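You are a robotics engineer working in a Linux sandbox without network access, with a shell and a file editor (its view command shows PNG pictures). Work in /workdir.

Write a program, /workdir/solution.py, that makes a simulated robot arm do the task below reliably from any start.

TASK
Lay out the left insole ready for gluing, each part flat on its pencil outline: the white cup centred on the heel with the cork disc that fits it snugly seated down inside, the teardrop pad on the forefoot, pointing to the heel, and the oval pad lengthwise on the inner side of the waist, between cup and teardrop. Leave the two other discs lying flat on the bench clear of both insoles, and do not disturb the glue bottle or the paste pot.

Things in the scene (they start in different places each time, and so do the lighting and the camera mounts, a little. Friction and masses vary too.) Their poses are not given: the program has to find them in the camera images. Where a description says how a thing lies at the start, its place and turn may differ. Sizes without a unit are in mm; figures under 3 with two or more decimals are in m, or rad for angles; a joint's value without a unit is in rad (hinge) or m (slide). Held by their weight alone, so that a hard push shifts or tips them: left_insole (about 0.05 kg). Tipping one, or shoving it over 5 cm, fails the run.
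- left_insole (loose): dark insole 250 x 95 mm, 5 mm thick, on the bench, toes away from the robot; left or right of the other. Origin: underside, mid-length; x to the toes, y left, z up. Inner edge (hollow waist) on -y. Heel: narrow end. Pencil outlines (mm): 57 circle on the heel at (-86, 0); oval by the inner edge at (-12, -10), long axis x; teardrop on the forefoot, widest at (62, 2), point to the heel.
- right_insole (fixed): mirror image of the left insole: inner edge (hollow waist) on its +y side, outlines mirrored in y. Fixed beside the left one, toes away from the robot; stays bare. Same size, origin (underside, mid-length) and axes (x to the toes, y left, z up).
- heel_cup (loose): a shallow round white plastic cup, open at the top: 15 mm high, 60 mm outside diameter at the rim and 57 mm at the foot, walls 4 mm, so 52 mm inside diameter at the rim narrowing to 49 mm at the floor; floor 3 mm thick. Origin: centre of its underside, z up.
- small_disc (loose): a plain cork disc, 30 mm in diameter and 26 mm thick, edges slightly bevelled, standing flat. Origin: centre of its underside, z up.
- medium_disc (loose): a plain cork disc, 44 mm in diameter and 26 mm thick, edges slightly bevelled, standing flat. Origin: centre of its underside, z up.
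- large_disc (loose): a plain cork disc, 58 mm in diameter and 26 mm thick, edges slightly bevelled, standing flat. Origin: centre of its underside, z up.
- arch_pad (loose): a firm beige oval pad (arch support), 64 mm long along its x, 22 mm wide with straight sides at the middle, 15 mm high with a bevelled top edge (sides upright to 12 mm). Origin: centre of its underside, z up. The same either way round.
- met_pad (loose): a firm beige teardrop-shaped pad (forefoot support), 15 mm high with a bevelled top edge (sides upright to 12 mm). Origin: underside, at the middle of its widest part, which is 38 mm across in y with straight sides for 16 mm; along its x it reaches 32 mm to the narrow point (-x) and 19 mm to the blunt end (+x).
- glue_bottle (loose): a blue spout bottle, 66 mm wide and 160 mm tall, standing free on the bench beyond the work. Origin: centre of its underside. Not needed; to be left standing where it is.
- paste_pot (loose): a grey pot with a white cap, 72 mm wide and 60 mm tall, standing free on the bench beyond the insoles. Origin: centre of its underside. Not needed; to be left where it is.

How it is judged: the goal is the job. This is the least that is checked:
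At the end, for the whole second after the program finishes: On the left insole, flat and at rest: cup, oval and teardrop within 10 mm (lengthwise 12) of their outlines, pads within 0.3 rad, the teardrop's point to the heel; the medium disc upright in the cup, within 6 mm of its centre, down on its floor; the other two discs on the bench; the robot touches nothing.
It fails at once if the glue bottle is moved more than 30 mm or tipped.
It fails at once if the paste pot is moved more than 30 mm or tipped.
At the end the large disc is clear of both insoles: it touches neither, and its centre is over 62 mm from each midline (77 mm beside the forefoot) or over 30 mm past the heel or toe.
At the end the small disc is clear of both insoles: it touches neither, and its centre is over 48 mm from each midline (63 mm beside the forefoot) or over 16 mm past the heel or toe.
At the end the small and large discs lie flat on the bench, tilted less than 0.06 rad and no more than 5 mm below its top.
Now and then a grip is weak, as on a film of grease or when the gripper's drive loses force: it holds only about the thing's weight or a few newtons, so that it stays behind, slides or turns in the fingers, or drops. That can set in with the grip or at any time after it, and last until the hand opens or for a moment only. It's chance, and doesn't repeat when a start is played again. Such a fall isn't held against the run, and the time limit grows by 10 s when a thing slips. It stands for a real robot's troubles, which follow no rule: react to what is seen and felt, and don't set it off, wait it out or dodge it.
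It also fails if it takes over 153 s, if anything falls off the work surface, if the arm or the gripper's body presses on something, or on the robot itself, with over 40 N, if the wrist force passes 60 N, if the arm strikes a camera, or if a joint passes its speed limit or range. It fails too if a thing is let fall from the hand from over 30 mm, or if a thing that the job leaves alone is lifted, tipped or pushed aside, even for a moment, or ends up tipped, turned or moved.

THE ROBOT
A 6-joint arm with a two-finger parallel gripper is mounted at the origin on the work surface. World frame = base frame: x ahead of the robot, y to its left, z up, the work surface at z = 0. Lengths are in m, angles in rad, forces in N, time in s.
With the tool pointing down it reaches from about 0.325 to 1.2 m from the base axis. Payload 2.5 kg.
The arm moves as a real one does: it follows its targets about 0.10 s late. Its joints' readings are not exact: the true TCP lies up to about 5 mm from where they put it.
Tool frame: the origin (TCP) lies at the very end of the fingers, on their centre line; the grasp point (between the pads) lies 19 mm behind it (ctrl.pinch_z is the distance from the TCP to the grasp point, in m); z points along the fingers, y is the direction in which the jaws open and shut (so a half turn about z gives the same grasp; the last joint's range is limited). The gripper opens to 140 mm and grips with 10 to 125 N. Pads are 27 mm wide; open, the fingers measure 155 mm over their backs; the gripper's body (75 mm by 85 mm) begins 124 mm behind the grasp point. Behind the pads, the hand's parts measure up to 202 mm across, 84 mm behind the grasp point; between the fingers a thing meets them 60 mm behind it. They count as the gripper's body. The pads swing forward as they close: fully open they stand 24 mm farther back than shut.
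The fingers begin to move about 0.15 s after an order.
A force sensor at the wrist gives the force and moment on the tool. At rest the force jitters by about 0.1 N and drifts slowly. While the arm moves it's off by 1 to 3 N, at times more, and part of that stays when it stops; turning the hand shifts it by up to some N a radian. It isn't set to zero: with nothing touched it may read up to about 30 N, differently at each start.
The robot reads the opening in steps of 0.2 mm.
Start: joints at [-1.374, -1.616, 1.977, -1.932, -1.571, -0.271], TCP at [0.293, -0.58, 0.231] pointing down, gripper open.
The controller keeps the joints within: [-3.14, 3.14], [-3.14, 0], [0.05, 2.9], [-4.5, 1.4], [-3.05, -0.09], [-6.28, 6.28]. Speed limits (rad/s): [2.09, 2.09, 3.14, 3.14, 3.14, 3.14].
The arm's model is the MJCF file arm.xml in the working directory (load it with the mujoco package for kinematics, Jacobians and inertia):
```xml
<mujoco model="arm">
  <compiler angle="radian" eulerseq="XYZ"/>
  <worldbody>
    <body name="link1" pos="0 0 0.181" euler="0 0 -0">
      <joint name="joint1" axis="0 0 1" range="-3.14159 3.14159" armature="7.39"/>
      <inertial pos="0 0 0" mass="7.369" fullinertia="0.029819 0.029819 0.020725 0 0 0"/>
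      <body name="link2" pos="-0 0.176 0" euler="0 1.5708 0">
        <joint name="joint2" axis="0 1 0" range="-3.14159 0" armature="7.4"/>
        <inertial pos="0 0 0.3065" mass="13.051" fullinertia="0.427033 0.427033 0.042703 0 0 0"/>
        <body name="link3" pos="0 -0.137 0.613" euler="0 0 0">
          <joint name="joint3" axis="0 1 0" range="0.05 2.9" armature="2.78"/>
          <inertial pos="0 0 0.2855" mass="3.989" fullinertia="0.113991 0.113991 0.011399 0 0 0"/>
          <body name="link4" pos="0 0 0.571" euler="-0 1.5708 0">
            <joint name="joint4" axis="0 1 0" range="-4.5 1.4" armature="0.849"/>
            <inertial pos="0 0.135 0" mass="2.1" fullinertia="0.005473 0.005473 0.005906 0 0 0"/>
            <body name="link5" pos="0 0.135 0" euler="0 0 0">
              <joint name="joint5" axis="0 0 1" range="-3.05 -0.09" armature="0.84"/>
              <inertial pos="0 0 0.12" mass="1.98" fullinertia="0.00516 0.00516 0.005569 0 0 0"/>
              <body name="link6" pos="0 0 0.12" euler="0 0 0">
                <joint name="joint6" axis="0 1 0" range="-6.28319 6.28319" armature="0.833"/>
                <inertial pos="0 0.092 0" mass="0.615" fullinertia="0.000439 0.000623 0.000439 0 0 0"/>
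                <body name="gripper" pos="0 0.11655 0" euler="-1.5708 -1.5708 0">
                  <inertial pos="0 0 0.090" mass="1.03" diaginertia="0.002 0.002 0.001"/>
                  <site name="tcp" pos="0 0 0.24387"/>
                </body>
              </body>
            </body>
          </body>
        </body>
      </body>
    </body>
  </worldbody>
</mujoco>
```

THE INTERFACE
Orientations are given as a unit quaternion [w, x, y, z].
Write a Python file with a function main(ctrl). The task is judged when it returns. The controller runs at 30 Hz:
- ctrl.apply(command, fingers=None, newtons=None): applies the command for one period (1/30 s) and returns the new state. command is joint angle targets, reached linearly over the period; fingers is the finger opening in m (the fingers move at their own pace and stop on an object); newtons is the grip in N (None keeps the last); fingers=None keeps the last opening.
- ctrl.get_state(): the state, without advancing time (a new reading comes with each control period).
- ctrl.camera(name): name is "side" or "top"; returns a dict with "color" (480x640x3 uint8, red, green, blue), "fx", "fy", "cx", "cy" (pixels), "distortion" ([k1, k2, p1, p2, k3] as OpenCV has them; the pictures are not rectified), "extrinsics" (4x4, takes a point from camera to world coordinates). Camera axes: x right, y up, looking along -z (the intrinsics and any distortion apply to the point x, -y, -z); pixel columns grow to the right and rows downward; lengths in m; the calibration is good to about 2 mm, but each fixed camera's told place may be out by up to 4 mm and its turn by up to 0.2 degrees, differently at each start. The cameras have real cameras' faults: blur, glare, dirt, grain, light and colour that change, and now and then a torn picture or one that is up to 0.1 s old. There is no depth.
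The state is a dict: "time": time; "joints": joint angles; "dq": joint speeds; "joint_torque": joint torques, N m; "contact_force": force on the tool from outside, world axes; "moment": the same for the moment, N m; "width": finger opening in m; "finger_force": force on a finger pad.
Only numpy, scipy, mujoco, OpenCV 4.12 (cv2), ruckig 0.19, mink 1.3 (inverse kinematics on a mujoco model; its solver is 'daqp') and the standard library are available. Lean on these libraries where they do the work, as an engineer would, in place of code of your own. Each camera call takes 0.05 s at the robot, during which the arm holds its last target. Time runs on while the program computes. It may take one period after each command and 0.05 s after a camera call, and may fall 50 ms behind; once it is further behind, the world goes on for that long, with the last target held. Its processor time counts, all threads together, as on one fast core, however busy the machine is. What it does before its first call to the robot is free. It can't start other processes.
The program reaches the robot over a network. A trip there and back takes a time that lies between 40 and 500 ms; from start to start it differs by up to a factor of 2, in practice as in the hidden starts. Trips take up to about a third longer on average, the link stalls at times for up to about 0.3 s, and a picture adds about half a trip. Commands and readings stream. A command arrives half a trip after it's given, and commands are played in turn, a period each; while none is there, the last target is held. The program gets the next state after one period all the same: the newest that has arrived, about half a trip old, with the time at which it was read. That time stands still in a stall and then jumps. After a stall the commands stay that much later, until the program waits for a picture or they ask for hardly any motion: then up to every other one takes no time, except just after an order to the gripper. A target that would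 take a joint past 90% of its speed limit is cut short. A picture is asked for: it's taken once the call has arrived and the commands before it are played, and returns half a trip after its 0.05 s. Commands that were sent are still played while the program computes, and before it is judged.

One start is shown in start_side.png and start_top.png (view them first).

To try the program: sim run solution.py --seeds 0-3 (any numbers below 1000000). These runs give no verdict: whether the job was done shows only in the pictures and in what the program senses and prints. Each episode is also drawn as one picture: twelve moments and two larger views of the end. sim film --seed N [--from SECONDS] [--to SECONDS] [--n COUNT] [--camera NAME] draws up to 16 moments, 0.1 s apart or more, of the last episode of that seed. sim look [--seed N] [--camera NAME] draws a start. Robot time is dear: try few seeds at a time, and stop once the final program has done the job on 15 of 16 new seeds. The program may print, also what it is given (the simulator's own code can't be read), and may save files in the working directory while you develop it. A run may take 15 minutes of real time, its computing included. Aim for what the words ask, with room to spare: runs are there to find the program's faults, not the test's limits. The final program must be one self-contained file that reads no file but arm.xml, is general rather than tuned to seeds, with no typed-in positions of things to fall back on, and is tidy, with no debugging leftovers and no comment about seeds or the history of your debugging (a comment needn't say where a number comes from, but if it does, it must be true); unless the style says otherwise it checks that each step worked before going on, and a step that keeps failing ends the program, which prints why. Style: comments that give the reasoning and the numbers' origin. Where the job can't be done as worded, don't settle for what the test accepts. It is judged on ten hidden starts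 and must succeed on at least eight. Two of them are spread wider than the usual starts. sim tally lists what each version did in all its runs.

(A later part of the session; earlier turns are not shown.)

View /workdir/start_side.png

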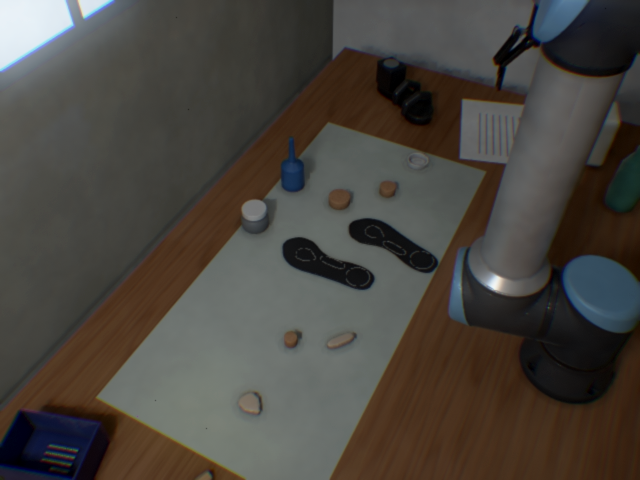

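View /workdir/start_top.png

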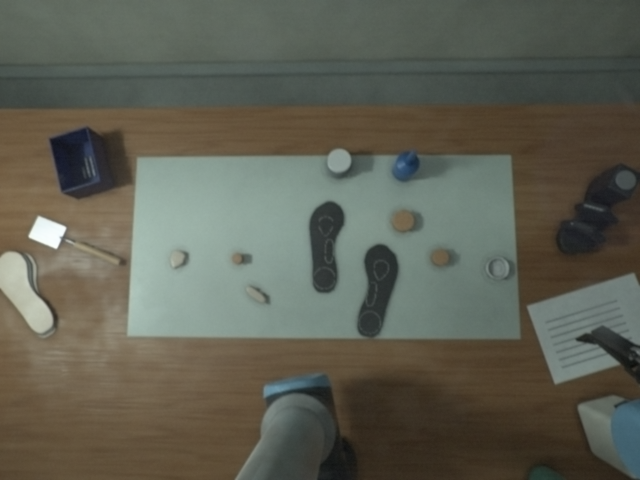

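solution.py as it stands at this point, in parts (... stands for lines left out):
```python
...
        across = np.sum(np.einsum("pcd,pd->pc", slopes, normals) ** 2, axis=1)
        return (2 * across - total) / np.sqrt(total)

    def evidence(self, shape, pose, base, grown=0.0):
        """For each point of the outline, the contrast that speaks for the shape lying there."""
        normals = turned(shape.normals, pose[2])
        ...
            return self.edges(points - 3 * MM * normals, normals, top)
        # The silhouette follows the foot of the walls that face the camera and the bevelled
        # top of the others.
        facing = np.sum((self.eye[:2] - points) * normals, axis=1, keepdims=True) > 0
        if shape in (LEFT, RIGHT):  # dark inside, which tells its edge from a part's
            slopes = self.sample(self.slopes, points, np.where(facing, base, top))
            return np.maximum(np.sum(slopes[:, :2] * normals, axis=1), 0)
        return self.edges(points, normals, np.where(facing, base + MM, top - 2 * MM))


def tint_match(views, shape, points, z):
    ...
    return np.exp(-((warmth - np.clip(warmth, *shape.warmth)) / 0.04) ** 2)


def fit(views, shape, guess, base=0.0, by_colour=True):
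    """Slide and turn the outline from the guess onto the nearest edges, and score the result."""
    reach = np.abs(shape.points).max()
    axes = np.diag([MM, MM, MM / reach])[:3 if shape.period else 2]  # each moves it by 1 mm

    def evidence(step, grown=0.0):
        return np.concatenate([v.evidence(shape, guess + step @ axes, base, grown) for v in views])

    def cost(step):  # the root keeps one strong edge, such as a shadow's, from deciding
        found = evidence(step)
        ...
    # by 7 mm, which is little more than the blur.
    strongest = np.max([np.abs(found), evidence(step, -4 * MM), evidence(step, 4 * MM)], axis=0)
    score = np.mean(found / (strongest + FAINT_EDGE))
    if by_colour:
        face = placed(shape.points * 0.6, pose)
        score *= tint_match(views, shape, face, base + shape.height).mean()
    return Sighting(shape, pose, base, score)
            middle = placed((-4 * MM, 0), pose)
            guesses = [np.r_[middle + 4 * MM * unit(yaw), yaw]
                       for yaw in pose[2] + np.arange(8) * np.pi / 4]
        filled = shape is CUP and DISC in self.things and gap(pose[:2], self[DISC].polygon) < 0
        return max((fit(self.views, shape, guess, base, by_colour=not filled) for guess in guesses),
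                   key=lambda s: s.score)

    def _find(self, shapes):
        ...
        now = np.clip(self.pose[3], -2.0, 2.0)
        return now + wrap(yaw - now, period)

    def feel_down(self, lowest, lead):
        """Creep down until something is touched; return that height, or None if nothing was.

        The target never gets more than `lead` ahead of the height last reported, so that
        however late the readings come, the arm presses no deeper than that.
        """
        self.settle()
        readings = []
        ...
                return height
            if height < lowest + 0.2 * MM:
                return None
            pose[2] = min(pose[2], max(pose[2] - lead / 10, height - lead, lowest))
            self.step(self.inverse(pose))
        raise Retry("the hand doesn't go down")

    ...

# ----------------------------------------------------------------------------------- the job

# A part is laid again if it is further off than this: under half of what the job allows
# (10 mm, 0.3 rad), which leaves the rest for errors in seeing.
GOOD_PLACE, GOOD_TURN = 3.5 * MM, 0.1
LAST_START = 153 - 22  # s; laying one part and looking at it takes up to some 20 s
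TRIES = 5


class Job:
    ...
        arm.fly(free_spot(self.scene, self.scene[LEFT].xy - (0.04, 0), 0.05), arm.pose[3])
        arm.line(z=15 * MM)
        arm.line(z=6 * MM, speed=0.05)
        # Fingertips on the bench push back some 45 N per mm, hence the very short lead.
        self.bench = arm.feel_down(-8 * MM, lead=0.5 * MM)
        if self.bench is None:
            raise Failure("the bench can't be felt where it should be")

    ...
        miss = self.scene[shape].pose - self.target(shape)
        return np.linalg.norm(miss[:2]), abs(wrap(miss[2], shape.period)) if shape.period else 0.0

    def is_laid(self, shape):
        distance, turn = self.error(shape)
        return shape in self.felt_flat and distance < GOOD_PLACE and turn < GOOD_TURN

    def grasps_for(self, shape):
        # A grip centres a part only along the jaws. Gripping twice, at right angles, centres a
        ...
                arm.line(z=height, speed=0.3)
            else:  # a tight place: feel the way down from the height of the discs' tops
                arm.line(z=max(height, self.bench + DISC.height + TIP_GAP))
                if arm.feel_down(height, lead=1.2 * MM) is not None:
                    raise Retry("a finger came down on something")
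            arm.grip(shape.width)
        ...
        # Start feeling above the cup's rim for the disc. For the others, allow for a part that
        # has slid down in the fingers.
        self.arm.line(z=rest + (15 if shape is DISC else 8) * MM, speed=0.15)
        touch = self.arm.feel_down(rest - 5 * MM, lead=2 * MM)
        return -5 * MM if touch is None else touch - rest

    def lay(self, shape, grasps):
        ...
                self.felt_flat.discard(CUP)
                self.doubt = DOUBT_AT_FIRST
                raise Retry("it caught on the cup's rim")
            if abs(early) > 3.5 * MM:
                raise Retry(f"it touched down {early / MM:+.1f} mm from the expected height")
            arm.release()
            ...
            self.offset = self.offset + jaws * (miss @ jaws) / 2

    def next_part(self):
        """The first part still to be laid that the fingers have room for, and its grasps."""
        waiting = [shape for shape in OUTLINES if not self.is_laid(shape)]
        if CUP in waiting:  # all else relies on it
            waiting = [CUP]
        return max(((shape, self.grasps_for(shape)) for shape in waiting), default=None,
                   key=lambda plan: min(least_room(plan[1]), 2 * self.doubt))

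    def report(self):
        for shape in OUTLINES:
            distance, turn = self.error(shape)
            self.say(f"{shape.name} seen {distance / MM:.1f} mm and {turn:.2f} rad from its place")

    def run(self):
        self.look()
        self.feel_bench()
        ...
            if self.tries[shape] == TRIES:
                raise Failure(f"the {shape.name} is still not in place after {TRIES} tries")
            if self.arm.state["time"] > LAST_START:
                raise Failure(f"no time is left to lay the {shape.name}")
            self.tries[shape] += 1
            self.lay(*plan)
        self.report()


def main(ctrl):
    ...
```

```bash
cd /workdir; cat > ed.py <<'E'
def edit(*pairs):
    s=open('solution.py').read()
    for a,b in zip(pairs[::2],pairs[1::2]):
        assert s.count(a)==1,(s.count(a),a)
        s=s.replace(a,b)
    open('solution.py','w').write(s)
E
python - <<'E'
from ed import edit
edit("def evidence(self, shape, pose, base, grown=0.0):","def evidence(self, shape, pose, base, nested, grown):",
'''        facing = np.sum((self.eye[:2] - points) * normals, axis=1, keepdims=True) > 0
''','''        slant = np.sum((self.eye[:2] - points) * normals, axis=1, keepdims=True) / self.eye[2]
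        facing = slant > 0
''',
'''        return self.edges(points, normals, np.where(facing, base + MM, top - 2 * MM))
''','''        if nested:
            # In the cup, the disc shows only as far down as the camera sees into the 4 mm gap
            # round it, and only its colour tells its edge from the rim's.
            foot = base + np.maximum(CUP.height - CUP_FLOOR - 4 * MM / np.maximum(slant, 0.01), 0)
            slopes = self.sample(self.slopes, points, np.where(facing, foot, top - MM))
            return -np.sum(slopes[:, 2:] * normals, axis=1)
        return self.edges(points, normals, np.where(facing, base + MM, top - 2 * MM))
''',
'''base=0.0, by_colour=True):
    """Slide and turn the outline from the guess onto the nearest edges, and score the result."""
''','''base=0.0, nested=False):
    """Slide and turn the outline from the guess onto the nearest edges, and score the result.

    `nested` is for the cup or the medium disc when the one is in the other.
    """
''',
'''        return np.concatenate([v.evidence(shape, guess + step @ axes, base, grown) for v in views])
''','''        return np.concatenate([view.evidence(shape, guess + step @ axes, base, nested, grown)
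                               for view in views])
''',
"    if by_colour:\n","    if not (nested and shape is CUP):\n",
'''        filled = shape is CUP and DISC in self.things and gap(pose[:2], self[DISC].polygon) < 0
        return max((fit(self.views, shape, guess, base, by_colour=not filled) for guess in guesses),
''','''        partner = self.things.get({CUP: DISC, DISC: CUP}.get(shape))
        nested = partner is not None and gap(pose[:2], partner.polygon) < 0
        return max((fit(self.views, shape, guess, base, nested) for guess in guesses),
''',
'''    def feel_down(self, lowest, lead):''','''    def feel_down(self, lowest, expected, lead):''',
'''        however late the readings come, the arm presses no deeper than that.
''','''        however late the readings come, the arm presses no deeper than that. Below the expected
        height the lead is cut to 0.5 mm: in a trial the bench pushed back 45 N per mm.
''',
'''            pose[2] = min(pose[2], max(pose[2] - lead / 10, height - lead, lowest))
''','''            allowed = max(height - lead, min(expected, height - 0.5 * MM), lowest)
            pose[2] = np.clip(allowed, pose[2] - lead / 10, pose[2])
''',
'''        # Fingertips on the bench push back some 45 N per mm, hence the very short lead.
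        self.bench = arm.feel_down(-8 * MM, lead=0.5 * MM)
''','''        self.bench = arm.feel_down(-8 * MM, expected=6 * MM, lead=0.5 * MM)
''',
"arm.feel_down(height, lead=1.2 * MM)","arm.feel_down(height, expected=height, lead=0.9 * MM)",
"self.arm.feel_down(rest - 5 * MM, lead=2 * MM)\n        return -5 * MM if","self.arm.feel_down(rest - 5 * MM, expected=rest, lead=1.5 * MM)\n        return -5 * MM if",
"abs(early) > 3.5 * MM","abs(early) > 2.5 * MM",
'''# A part is laid again if it is further off than this: under half of what the job allows
# (10 mm, 0.3 rad), which leaves the rest for errors in seeing.
GOOD_PLACE, GOOD_TURN = 3.5 * MM, 0.1
LAST_START = 153 - 22  # s; laying one part and looking at it takes up to some 20 s
TRIES = 5
''','''# Errors are counted as shares of what the job allows (10 mm, 0.3 rad). A part must be seen
# within NEAR, which leaves room for errors in seeing, and is bettered to NEAT if time allows.
ALLOWED = np.array([10 * MM, 0.3])
NEAR, NEAT = 0.65, 0.35
LAST_START = 153 - 22  # s; laying one part and looking at it takes up to some 20 s
TRIES = 5
''',
'''    def is_laid(self, shape):
        distance, turn = self.error(shape)
        return shape in self.felt_flat and distance < GOOD_PLACE and turn < GOOD_TURN
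''','''    def within(self, shape, share):
        return np.all(self.error(shape) < share * ALLOWED)
''',
'''        """The first part still to be laid that the fingers have room for, and its grasps."""
        waiting = [shape for shape in OUTLINES if not self.is_laid(shape)]
        if CUP in waiting:  # all else relies on it
            waiting = [CUP]
''','''        """The most pressing part that the fingers have room for, and its grasps."""
        astray = [s for s in OUTLINES if not self.within(s, NEAR)]
        unfelt = [s for s in OUTLINES if s not in self.felt_flat]
        # A seated disc is centred by the cup's wall, so there is nothing to better.
        untidy = [s for s in (CUP, TEAR, OVAL) if not self.within(s, NEAT) and self.tries[s] < 3
                  and self.arm.state["time"] < LAST_START - 10]
        waiting = astray or unfelt or untidy
        if CUP in astray or (DISC in astray and CUP in unfelt + untidy):
            waiting = [CUP]  # the disc goes into it, and the cameras are tied to the arm by it
''',
'''    def report(self):
        for shape in OUTLINES:
            distance, turn = self.error(shape)
            self.say(f"{shape.name} seen {distance / MM:.1f} mm and {turn:.2f} rad from its place")

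''','',
'''                raise Failure(f"no time is left to lay the {shape.name}")''','''                raise Failure(f"no time is left to lay the {shape.name} and feel it seated")''',
'''        self.report()
''','''        for shape in OUTLINES:
            distance, turn = self.error(shape)
            self.say(f"{shape.name} seen {distance / MM:.1f} mm and {turn:.2f} rad from its place")
''')
E
python - <<'E'
import dev,numpy as np,solution as P
for tag,ks in (('86260',range(3,8)),('35935',(3,4,5))):
    d=dev.load(tag+'_0'); sc=P.Scene([d['top'],d['side']]); L=sc[P.LEFT].pose; h=np.r_[P.placed((-.086,0),L),0]
    for k in ks:
        d=dev.load(f'{tag}_{k}')
        for s in (P.CUP,P.DISC): sc.things[s]=P.Sighting(s,h)
        sc.update([d['top'],d['side']])
        print(tag,k,[(s.name[:3],np.round(P.turned(sc[s].xy-h[:2],-L[2])*1e3,1).tolist(),round(float(sc[s].score),2)) for s in P.OUTLINES])
E
cat > fake.py <<'E'
# start pictures from `sim look`, with extrinsics recovered from the mat's corners
import sys,subprocess,cv2,numpy as np,pickle,dev,os
from scipy.optimize import minimize
from scipy.spatial.transform import Rotation as Ro
ref=dev.load(0)
x0,x1,y0,y1=.332,.83,-.525,.525
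t=np.linspace(.03,.97,40)
E=[(np.c_[x0+0*t,y0+(y1-y0)*t],(-1,0)),(np.c_[x1+0*t,y0+(y1-y0)*t],(1,0)),(np.c_[x0+(x1-x0)*t,y0+0*t],(0,-1)),(np.c_[x0+(x1-x0)*t,y1+0*t],(0,1))]
W=np.vstack([np.c_[e,0*t] for e,_ in E])
for s in sys.argv[1:]:
    d={}
    for n in ('top','side'):
        f=subprocess.run(['sim','look','--seed',s,'--camera',n],capture_output=True,text=True).stdout.split()[-1]
        img=cv2.imread(f)[...,::-1].copy(); os.remove(f)
        L=np.log(cv2.GaussianBlur(img.astype(np.float32),(0,0),.8)+5); w=L[...,0]-L[...,1]; w-=np.median(w[200:320,220:400])
        m=cv2.morphologyEx(np.uint8(w<(.13 if n=='top' else .22)),cv2.MORPH_OPEN,np.ones((9,9)))
        c=max([c for c in cv2.findContours(m,0,1)[0] if cv2.pointPolygonTest(c,(300,260),False)>0],key=len)
        c0=dict(ref[n][0]); T0=np.array(c0['extrinsics'])
        def cam(p):
            T=T0.copy(); T[:3,3]+=p[:3]; T[:3,:3]=Ro.from_rotvec(p[3:]).as_matrix()@T[:3,:3]; return dict(c0,extrinsics=T,color=img)
        from scipy.optimize import least_squares
        M=cv2.drawContours(m*0,[c],0,1,-1); M=cv2.copyMakeBorder(M,0,60,0,0,cv2.BORDER_REPLICATE)
        D=cv2.GaussianBlur(cv2.distanceTransform(M,2,5)-cv2.distanceTransform(1-M,2,5),(0,0),1.5)
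        from scipy.ndimage import map_coordinates as mc
        Wv=W[dev.proj(c0,W)[:,1]<455]; p=np.zeros(6)
        for fs in (10,2,.5): r=least_squares(lambda p:mc(D.astype(float),dev.proj(cam(p),Wv).T[::-1],order=1,mode='nearest'),p,loss='cauchy',f_scale=fs); p=r.x
        if np.median(abs(r.fun))>.5: print(s,n,'poor',np.median(abs(r.fun)))
        d[n]=[cam(p)]*3
    pickle.dump(d,open(f'data/sf{s}.pkl','wb'))
E
python fake.py $(seq 100 159); python tv.py $(seq -f 'f%g' 100 129); cp pics/m.png pics/m2.png;  python tv.py $(seq -f 'f%g' 130 159)
```

View /workdir/pics/m2.png

View /workdir/pics/m.png

```text
86260 3 [('cup', [0.6, -0.4], 0.63), ('med', [2.0, -1.0], 0.68), ('tea', [100.8, -597.7], 0.74), ('ova', [76.1, 129.3], 0.76)]
86260 4 [('cup', [0.1, 0.2], 0.71), ('med', [2.2, -0.5], 0.69), ('tea', [100.8, -597.7], 0.74), ('ova', [75.9, 129.5], 0.77)]
86260 5 [('cup', [2.1, -0.7], 0.69), ('med', [2.0, -0.5], 0.61), ('tea', [101.1, -597.6], 0.74), ('ova', [75.7, 129.5], 0.78)]
86260 6 [('cup', [2.3, 0.7], 0.69), ('med', [3.1, -1.8], 0.72), ('tea', [100.9, -597.6], 0.74), ('ova', [75.7, 129.5], 0.77)]
86260 7 [('cup', [2.3, 0.7], 0.69), ('med', [3.0, -1.5], 0.71), ('tea', [151.9, 1.9], 0.89), ('ova', [75.8, 129.5], 0.77)]
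35935 3 [('cup', [-0.3, 0.0], 0.54), ('med', [-1.1, -1.4], 0.83), ('tea', [242.8, 410.0], 0.72), ('ova', [332.1, 350.2], 0.6)]
35935 4 [('cup', [-0.3, 0.0], 0.54), ('med', [-1.2, -1.5], 0.82), ('tea', [151.1, 2.0], 0.85), ('ova', [332.3, 350.3], 0.6)]
35935 5 [('cup', [-0.2, -0.1], 0.54), ('med', [-1.2, -1.4], 0.83), ('tea', [151.1, 1.9], 0.85), ('ova', [75.0, -8.8], 0.86)]
f100 3.3s sh[ 0.4 -2.1] L 0.93/0.51 |pas 0.88/0.34 w0.02 d1|cup 0.70/0.35 w0.01 d2|lar 0.82/0.56 w0.39 d2|med 0.83/0.59 w0.39 d4|sma 0.81/0.57 w0.33 d4|tea 0.69/0.46 w0.14 d5|ova 0.75/0.38 w0.13 d3
f101 3.1s sh[-0.  -2.3] L 0.92/0.51 |pas 0.86/0.31 w0.01 d1|cup 0.65/0.30 w0.01 d1|lar 0.84/0.57 w0.42 d4|med 0.84/0.64 w0.40 d3|sma 0.83/0.57 w0.33 d2|tea 0.69/0.46 w0.15 d4|ova 0.73/0.47 w0.15 d4
f102 3.3s sh[-0.7 -2.8] L 0.91/0.50 |pas 0.87/0.28 w0.02 d2|cup 0.67/0.37 w0.01 d2|lar 0.84/0.54 w0.38 d3|med 0.84/0.64 w0.35 d3|sma 0.86/0.64 w0.30 d1|tea 0.77/0.42 w0.12 d3|ova 0.79/0.43 w0.13 d2
f103 3.4s sh[-0.1 -1.9] L 0.92/0.51 |pas 0.85/0.34 w0.06 d0|cup 0.73/0.35 w0.05 d0|lar 0.84/0.56 w0.45 d1|med 0.80/0.63 w0.42 d5|sma 0.81/0.59 w0.36 d4|tea 0.69/0.41 w0.16 d2|ova 0.77/0.50 w0.14 d2
f104 3.3s sh[-0.2 -1.5] L 0.92/0.50 |pas 0.81/0.31 w0.01 d2|cup 0.64/0.37 w0.01 d2|lar 0.87/0.50 w0.40 d2|med 0.88/0.64 w0.35 d1|sma 0.87/0.56 w0.30 d0|tea 0.77/0.47 w0.13 d2|ova 0.68/0.45 w0.10 d4
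f105 3.0s sh[-0.2 -1.8] L 0.92/0.50 |pas 0.85/0.37 w0.04 d2|cup 0.72/0.37 w0.03 d1|lar 0.86/0.31 w0.39 d3|med 0.86/0.64 w0.29 d2|sma 0.80/0.60 w0.33 d4|tea 0.72/0.46 w0.14 d4|ova 0.68/0.38 w0.11 d7
f106 3.1s sh[ 0.1 -1.2] L 0.92/0.51 |pas 0.88/0.31 w0.03 d2|cup 0.64/0.32 w0.03 d1|lar 0.81/0.57 w0.39 d5|med 0.85/0.67 w0.39 d3|sma 0.84/0.62 w0.36 d2|tea 0.67/0.43 w0.13 d3|ova 0.68/0.41 w0.15 d3
f107 3.2s sh[ 0.4 -1.1] L 0.93/0.51 |pas 0.81/0.30 w0.02 d2|cup 0.75/0.31 w0.02 d1|lar 0.84/0.39 w0.40 d4|med 0.82/0.56 w0.37 d3|sma 0.81/0.54 w0.34 d4|tea 0.74/0.51 w0.17 d4|ova 0.68/0.38 w0.14 d6
f108 3.4s sh[ 0.2 -2.8] L 0.92/0.50 |pas 0.58/0.31 w0.02 d6|cup 0.55/0.04 w0.02 d4|lar 0.77/0.50 w0.41 d3|med 0.82/0.57 w0.36 d3|sma 0.80/0.58 w0.33 d7|tea 0.76/0.48 w0.16 d1|ova 0.72/0.28 w0.14 d3
f109 3.2s sh[ 0.2 -0.7] L 0.91/0.51 |pas 0.88/0.34 w0.02 d1|cup 0.64/0.34 w0.01 d0|lar 0.85/0.33 w0.43 d3|med 0.84/0.63 w0.36 d3|sma 0.84/0.64 w0.35 d3|tea 0.71/0.50 w0.13 d3|ova 0.74/0.18 w0.12 d3
f110 3.2s sh[ 0.3 -0.7] L 0.91/0.48 |pas 0.88/0.37 w0.02 d2|cup 0.71/0.23 w0.02 d0|lar 0.83/0.53 w0.42 d3|med 0.85/0.68 w0.42 d3|sma 0.84/0.59 w0.37 d3|tea 0.69/0.50 w0.17 d2|ova 0.72/0.19 w0.14 d3
f111 3.4s sh[-0.5 -1.1] L 0.91/0.51 |pas 0.83/0.34 w0.02 d2|cup 0.64/0.35 w0.01 d1|lar 0.85/0.58 w0.42 d3|med 0.86/0.60 w0.40 d2|sma 0.84/0.65 w0.36 d1|tea 0.71/0.46 w0.14 d2|ova 0.77/0.45 w0.14 d2
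f112 2.8s sh[-0.4 -1.7] L 0.92/0.52 |pas 0.87/0.38 w0.04 d2|cup 0.73/0.38 w0.04 d1|lar 0.86/0.40 w0.45 d3|med 0.89/0.62 w0.42 d2|sma 0.89/0.64 w0.41 d1|tea 0.70/0.49 w0.15 d3|ova 0.70/0.35 w0.14 d3
f113 3.0s sh[ 0.1 -1.7] L 0.91/0.51 |pas 0.82/0.33 w0.02 d1|cup 0.69/0.34 w0.02 d1|lar 0.83/0.45 w0.42 d7|med 0.87/0.60 w0.39 d0|sma 0.82/0.61 w0.37 d4|tea 0.74/0.29 w0.16 d3|ova 0.67/0.38 w0.18 d1
f114 3.4s sh[ 0.5 -0.8] L 0.92/0.51 |pas 0.84/0.34 w0.02 d2|cup 0.68/0.26 w0.02 d1|lar 0.84/0.56 w0.39 d4|med 0.84/0.62 w0.37 d3|sma 0.84/0.62 w0.33 d2|tea 0.70/0.47 w0.14 d2|ova 0.68/0.41 w0.14 d3
f115 3.5s sh[-0.  -2.5] L 0.91/0.53 |pas 0.77/0.39 w0.02 d3|cup 0.63/0.31 w0.03 d1|lar 0.85/0.48 w0.41 d3|med 0.83/0.60 w0.40 d3|sma 0.85/0.56 w0.34 d1|tea 0.72/0.51 w0.14 d4|ova 0.66/0.37 w0.12 d5
FAIL f116 the glue bottle can't be seen, so it can't be avoided
f116 0.8s sh[ 0.4 -0.9] L 0.90/0.49 |pas 0.86/0.36 w0.05 d1|cup 0.64/0.35 w0.04 d1|lar 0.80/0.44 w0.39 d5|med 0.82/0.65 w0.38 d2|sma 0.83/0.62 w0.37 d4|tea 0.73/0.50 w0.15 d3|ova 0.65/0.33 w0.14 d7
f117 3.2s sh[ 0.  -2.3] L 0.92/0.52 |pas 0.81/0.29 w0.03 d1|cup 0.68/0.28 w0.02 d1|lar 0.86/0.37 w0.40 d0|med 0.84/0.55 w0.39 d1|sma 0.79/0.57 w0.36 d3|tea 0.70/0.52 w0.17 d5|ova 0.79/0.46 w0.15 d3
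f118 3.4s sh[-0.2 -1.8] L 0.91/0.50 |pas 0.85/0.35 w0.01 d1|cup 0.72/0.36 w-0.01 d1|lar 0.81/0.47 w0.33 d6|med 0.82/0.62 w0.35 d4|sma 0.83/0.58 w0.28 d2|tea 0.76/0.50 w0.15 d1|ova 0.68/0.33 w0.15 d4
f119 3.1s sh[ 0.5 -0.9] L 0.93/0.49 |pas 0.81/0.34 w0.03 d2|cup 0.71/0.33 w0.02 d1|lar 0.85/0.38 w0.38 d3|med 0.82/0.63 w0.33 d3|sma 0.84/0.56 w0.31 d2|tea 0.75/0.53 w0.12 d2|ova 0.72/0.27 w0.14 d3
f120 3.2s sh[ 0.2 -2. ] L 0.92/0.51 |pas 0.79/0.33 w0.04 d1|cup 0.59/0.31 w0.03 d2|lar 0.85/0.54 w0.39 d1|med 0.80/0.63 w0.40 d5|sma 0.76/0.61 w0.31 d5|tea 0.70/0.49 w0.15 d4|ova 0.68/0.27 w0.14 d4
FAIL f121 the glue bottle can't be seen, so it can't be avoided
f121 1.1s sh[ 0.3 -2.6] L 0.92/0.54 |pas 0.84/0.29 w0.02 d3|cup 0.69/0.22 w0.02 d0|lar 0.69/0.57 w0.43 d3|med 0.84/0.48 w0.45 d2|sma 0.85/0.64 w0.33 d2|tea 0.63/0.45 w0.14 d3|ova 0.74/0.49 w0.12 d1
f122 3.2s sh[-0.1 -2.2] L 0.92/0.50 |pas 0.88/0.31 w0.02 d1|cup 0.68/0.31 w0.01 d2|lar 0.83/0.48 w0.43 d4|med 0.83/0.62 w0.35 d0|sma 0.82/0.65 w0.35 d1|tea 0.68/0.67 w0.12 d1|ova 0.67/0.37 w0.13 d5
FAIL f123 the glue bottle can't be seen, so it can't be avoided
f123 1.0s sh[ 0.1 -1.1] L 0.88/0.49 |pas 0.75/0.28 w0.04 d2|cup 0.66/0.34 w0.03 d1|lar 0.82/0.33 w0.31 d0|med 0.83/0.64 w0.31 d4|sma 0.64/0.59 w0.24 d1|tea 0.76/0.48 w0.14 d2|ova 0.63/0.50 w0.11 d4
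f124 2.9s sh[-0.1 -1.8] L 0.92/0.49 |pas 0.89/0.30 w0.04 d1|cup 0.62/0.31 w0.04 d1|lar 0.85/0.47 w0.42 d4|med 0.86/0.61 w0.35 d2|sma 0.88/0.56 w0.34 d2|tea 0.78/0.48 w0.15 d3|ova 0.70/0.44 w0.13 d5
f125 3.3s sh[-0.1 -2.8] L 0.92/0.51 |pas 0.86/0.34 w0.02 d1|cup 0.59/0.35 w0.02 d3|lar 0.84/0.49 w0.37 d1|med 0.86/0.58 w0.36 d1|sma 0.78/0.64 w0.34 d7|tea 0.72/0.61 w0.16 d4|ova 0.68/0.20 w0.14 d5
f126 3.3s sh[ 0.2 -1.1] L 0.92/0.50 |pas 0.84/0.30 w0.04 d3|cup 0.64/0.33 w0.04 d2|lar 0.85/0.31 w0.34 d2|med 0.84/0.61 w0.31 d2|sma 0.85/0.60 w0.32 d2|tea 0.77/0.50 w0.15 d3|ova 0.72/0.48 w0.14 d4
f127 3.2s sh[0.2 0.9] L 0.92/0.49 |pas 0.84/0.35 w0.02 d2|cup 0.64/0.27 w0.01 d1|lar 0.79/0.59 w0.36 d4|med 0.83/0.63 w0.38 d5|sma 0.81/0.65 w0.34 d4|tea 0.77/0.44 w0.14 d2|ova 0.72/0.22 w0.13 d4
f128 3.4s sh[ 0.1 -1.9] L 0.92/0.49 |pas 0.83/0.29 w0.02 d2|cup 0.73/0.37 w0.01 d1|lar 0.82/0.53 w0.40 d6|med 0.84/0.58 w0.40 d4|sma 0.86/0.55 w0.34 d1|tea 0.71/0.45 w0.14 d4|ova 0.68/0.48 w0.14 d6
f129 3.1s sh[1.5 1.3] L 0.91/0.50 |pas 0.82/0.34 w0.01 d1|cup 0.63/0.35 w-0.02 d1|lar 0.79/0.49 w0.36 d4|med 0.81/0.60 w0.34 d4|sma 0.67/0.58 w0.34 d3|tea 0.67/0.47 w0.13 d4|ova 0.73/0.35 w0.14 d1
f130 3.0s sh[-0.2 -1.5] L 0.91/0.50 |pas 0.85/0.34 w0.02 d2|cup 0.72/0.36 w0.01 d1|lar 0.84/0.47 w0.41 d4|med 0.81/0.62 w0.39 d4|sma 0.85/0.60 w0.34 d1|tea 0.70/0.50 w0.15 d4|ova 0.76/0.18 w0.14 d2
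f131 3.5s sh[ 0.  -1.5] L 0.91/0.52 |pas 0.84/0.35 w0.04 d1|cup 0.74/0.40 w0.03 d1|lar 0.85/0.45 w0.46 d4|med 0.87/0.61 w0.42 d2|sma 0.85/0.57 w0.37 d2|tea 0.71/0.48 w0.15 d5|ova 0.62/0.18 w0.13 d5
f132 3.1s sh[ 0.  -1.5] L 0.92/0.50 |pas 0.83/0.31 w0.03 d1|cup 0.71/0.33 w0.03 d1|lar 0.85/0.59 w0.42 d3|med 0.86/0.62 w0.40 d3|sma 0.84/0.60 w0.35 d3|tea 0.74/0.43 w0.16 d4|ova 0.72/0.49 w0.12 d3
f133 3.1s sh[ 0.6 -1.4] L 0.92/0.55 |pas 0.84/0.31 w0.04 d2|cup 0.69/0.27 w0.03 d1|lar 0.82/0.49 w0.44 d4|med 0.88/0.55 w0.42 d1|sma 0.80/0.59 w0.37 d3|tea 0.67/0.35 w0.17 d4|ova 0.68/0.39 w0.14 d3
f134 3.3s sh[-0.1 -1.2] L 0.92/0.52 |pas 0.77/0.33 w0.01 d2|cup 0.69/0.33 w0.02 d0|lar 0.82/0.52 w0.37 d3|med 0.83/0.57 w0.36 d3|sma 0.82/0.55 w0.33 d2|tea 0.70/0.48 w0.14 d4|ova 0.67/0.16 w0.14 d2
f135 3.3s sh[-0.1 -0.3] L 0.92/0.50 |pas 0.78/0.37 w0.03 d2|cup 0.67/0.33 w0.02 d1|lar 0.86/0.40 w0.40 d3|med 0.86/0.59 w0.37 d0|sma 0.84/0.63 w0.34 d2|tea 0.72/0.47 w0.15 d2|ova 0.77/0.28 w0.14 d3
f136 3.2s sh[-0.3 -2.3] L 0.92/0.50 |pas 0.83/0.34 w0.03 d3|cup 0.63/0.37 w0.02 d2|lar 0.87/0.33 w0.42 d2|med 0.86/0.64 w0.40 d5|sma 0.83/0.62 w0.35 d3|tea 0.76/0.49 w0.15 d1|ova 0.73/0.48 w0.14 d4
f137 3.3s sh[-0.2 -0.6] L 0.92/0.50 |pas 0.73/0.30 w0.02 d2|cup 0.66/0.33 w0.02 d1|lar 0.86/0.39 w0.37 d0|med 0.88/0.65 w0.35 d1|sma 0.83/0.61 w0.38 d2|tea 0.78/0.56 w0.15 d1|ova 0.77/0.14 w0.14 d2
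f138 3.4s sh[ 0.4 -1.1] L 0.92/0.51 |pas 0.84/0.32 w0.03 d3|cup 0.63/0.36 w0.01 d1|lar 0.85/0.59 w0.42 d3|med 0.88/0.65 w0.41 d1|sma 0.86/0.62 w0.33 d3|tea 0.78/0.49 w0.15 d1|ova 0.69/0.38 w0.14 d3
FAIL f139 the glue bottle can't be seen, so it can't be avoided
f139 1.1s sh[ 0.1 -2. ] L 0.91/0.50 |pas 0.86/0.31 w0.02 d2|cup 0.65/0.35 w0.01 d0|lar 0.84/0.41 w0.30 d2|med 0.83/0.58 w0.27 d1|sma 0.87/0.61 w0.33 d1|tea 0.67/0.45 w0.13 d4|ova 0.65/0.45 w0.12 d5
f140 3.4s sh[ 0.3 -1.6] L 0.91/0.51 |pas 0.78/0.35 w0.02 d1|cup 0.70/0.30 w0.01 d1|lar 0.78/0.31 w0.32 d6|med 0.81/0.63 w0.32 d4|sma 0.80/0.65 w0.33 d4|tea 0.74/0.47 w0.15 d4|ova 0.70/0.15 w0.14 d2
f141 3.3s sh[-0.3 -2.4] L 0.91/0.52 |pas 0.83/0.30 w0.02 d2|cup 0.71/0.35 w0.02 d1|lar 0.83/0.42 w0.41 d4|med 0.83/0.57 w0.37 d4|sma 0.80/0.59 w0.34 d3|tea 0.72/0.52 w0.15 d3|ova 0.79/0.53 w0.14 d1
f142 3.4s sh[ 0.3 -1.8] L 0.92/0.50 |pas 0.84/0.31 w0.03 d1|cup 0.74/0.28 w0.02 d1|lar 0.85/0.35 w0.45 d3|med 0.85/0.61 w0.44 d2|sma 0.84/0.61 w0.40 d2|tea 0.75/0.48 w0.16 d2|ova 0.66/0.30 w0.15 d6
f143 3.2s sh[1.  0.5] L 0.92/0.50 |pas 0.86/0.36 w0.04 d1|cup 0.62/0.34 w0.03 d2|lar 0.84/0.43 w0.43 d1|med 0.81/0.62 w0.37 d5|sma 0.84/0.59 w0.31 d2|tea 0.73/0.50 w0.15 d3|ova 0.72/0.18 w0.13 d4
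f144 3.3s sh[-0.2 -0.8] L 0.91/0.51 |pas 0.84/0.32 w0.04 d2|cup 0.67/0.34 w0.04 d1|lar 0.85/0.38 w0.42 d4|med 0.87/0.59 w0.39 d1|sma 0.82/0.62 w0.37 d4|tea 0.72/0.50 w0.14 d3|ova 0.75/0.39 w0.15 d3
f145 3.4s sh[-0.  -1.4] L 0.92/0.51 |pas 0.86/0.39 w0.04 d2|cup 0.68/0.33 w0.04 d1|lar 0.78/0.34 w0.34 d1|med 0.84/0.52 w0.33 d1|sma 0.85/0.59 w0.33 d3|tea 0.74/0.48 w0.14 d1|ova 0.73/0.46 w0.12 d4
f146 3.2s sh[ 0.  -1.4] L 0.91/0.52 |pas 0.80/0.35 w0.05 d1|cup 0.71/0.34 w0.04 d0|lar 0.83/0.54 w0.35 d0|med 0.83/0.62 w0.41 d4|sma 0.71/0.64 w0.39 d5|tea 0.72/0.53 w0.17 d3|ova 0.65/0.51 w0.15 d4
f147 3.2s sh[-0.1 -1. ] L 0.93/0.51 |pas 0.86/0.34 w0.04 d2|cup 0.59/0.35 w0.04 d1|lar 0.86/0.33 w0.43 d2|med 0.79/0.62 w0.38 d4|sma 0.81/0.60 w0.37 d4|tea 0.71/0.48 w0.14 d5|ova 0.75/0.14 w0.15 d3
FAIL f148 the glue bottle can't be seen, so it can't be avoided
f148 1.1s sh[ 0.1 -0.4] L 0.92/0.51 |pas 0.83/0.36 w0.02 d2|cup 0.76/0.31 w0.02 d0|lar 0.85/0.54 w0.45 d3|med 0.85/0.65 w0.41 d3|sma 0.82/0.60 w0.35 d1|tea 0.65/0.43 w0.14 d3|ova 0.75/0.22 w0.15 d1
f149 3.4s sh[-0.1 -0.5] L 0.93/0.52 |pas 0.87/0.31 w0.02 d2|cup 0.69/0.30 w0.01 d1|lar 0.85/0.40 w0.43 d2|med 0.86/0.59 w0.39 d1|sma 0.85/0.62 w0.36 d2|tea 0.76/0.57 w0.15 d2|ova 0.73/0.34 w0.14 d1
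f150 3.3s sh[ 0. -2.] L 0.88/0.47 |pas 0.76/0.31 w0.01 d1|cup 0.64/0.40 w0.03 d2|lar 0.84/0.52 w0.38 d7|med 0.80/0.61 w0.38 d5|sma 0.81/0.57 w0.34 d4|tea 0.69/0.39 w0.15 d6|ova 0.73/0.30 w0.12 d5
f151 3.3s sh[ 0.8 -0.5] L 0.92/0.49 |pas 0.78/0.35 w0.02 d2|cup 0.67/0.33 w0.02 d1|lar 0.86/0.56 w0.40 d2|med 0.85/0.61 w0.37 d3|sma 0.82/0.54 w0.32 d3|tea 0.70/0.43 w0.13 d4|ova 0.68/0.26 w0.12 d4
f152 3.2s sh[ 0.2 -1.5] L 0.91/0.50 |pas 0.84/0.28 w0.02 d1|cup 0.74/0.38 w0.02 d0|lar 0.86/0.38 w0.42 d3|med 0.86/0.58 w0.41 d2|sma 0.85/0.62 w0.37 d3|tea 0.73/0.51 w0.15 d4|ova 0.75/0.39 w0.14 d4
f153 3.3s sh[ 0.8 -1. ] L 0.90/0.53 |pas 0.84/0.33 w0.05 d1|cup 0.71/0.30 w0.03 d2|lar 0.77/0.30 w0.24 d1|med 0.81/0.63 w0.26 d1|sma 0.84/0.55 w0.31 d2|tea 0.71/0.47 w0.13 d5|ova 0.73/0.34 w0.14 d2
f154 3.1s sh[ 0.1 -2.2] L 0.91/0.50 |pas 0.72/0.32 w0.02 d2|cup 0.66/0.32 w0.01 d1|lar 0.85/0.36 w0.35 d4|med 0.83/0.64 w0.29 d1|sma 0.86/0.58 w0.31 d2|tea 0.69/0.45 w0.13 d4|ova 0.74/0.47 w0.13 d2
f155 3.2s sh[ 0.2 -2.2] L 0.92/0.52 |pas 0.83/0.32 w0.03 d1|cup 0.65/0.34 w0.02 d1|lar 0.83/0.47 w0.40 d3|med 0.83/0.61 w0.39 d4|sma 0.79/0.60 w0.35 d4|tea 0.76/0.54 w0.16 d2|ova 0.61/0.23 w0.13 d4
f156 3.2s sh[-0.1 -1.3] L 0.92/0.51 |pas 0.84/0.36 w0.02 d1|cup 0.69/0.33 w0.01 d2|lar 0.79/0.56 w0.35 d4|med 0.82/0.68 w0.36 d4|sma 0.79/0.58 w0.32 d6|tea 0.75/0.47 w0.14 d1|ova 0.76/0.40 w0.12 d2
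f157 3.3s sh[ 0.4 -1.5] L 0.93/0.50 |pas 0.78/0.30 w0.03 d3|cup 0.70/0.35 w0.02 d2|lar 0.83/0.33 w0.45 d4|med 0.78/0.61 w0.32 d4|sma 0.81/0.47 w0.36 d2|tea 0.72/0.50 w0.18 d3|ova 0.71/0.51 w0.15 d5
f158 3.3s sh[-0.5 -0.2] L 0.90/0.50 |pas 0.67/0.34 w0.02 d5|cup 0.60/0.37 w0.02 d3|lar 0.84/0.32 w0.42 d6|med 0.80/0.61 w0.36 d3|sma 0.81/0.62 w0.34 d5|tea 0.74/0.47 w0.16 d2|ova 0.67/0.38 w0.11 d5
f159 3.0s sh[ 0.2 -1.1] L 0.92/0.51 |pas 0.79/0.37 w0.02 d3|cup 0.61/0.33 w0.02 d1|lar 0.85/0.50 w0.40 d2|med 0.85/0.67 w0.41 d3|sma 0.85/0.58 w0.36 d3|tea 0.71/0.45 w0.13 d0|ova 0.67/0.18 w0.14 d2
```

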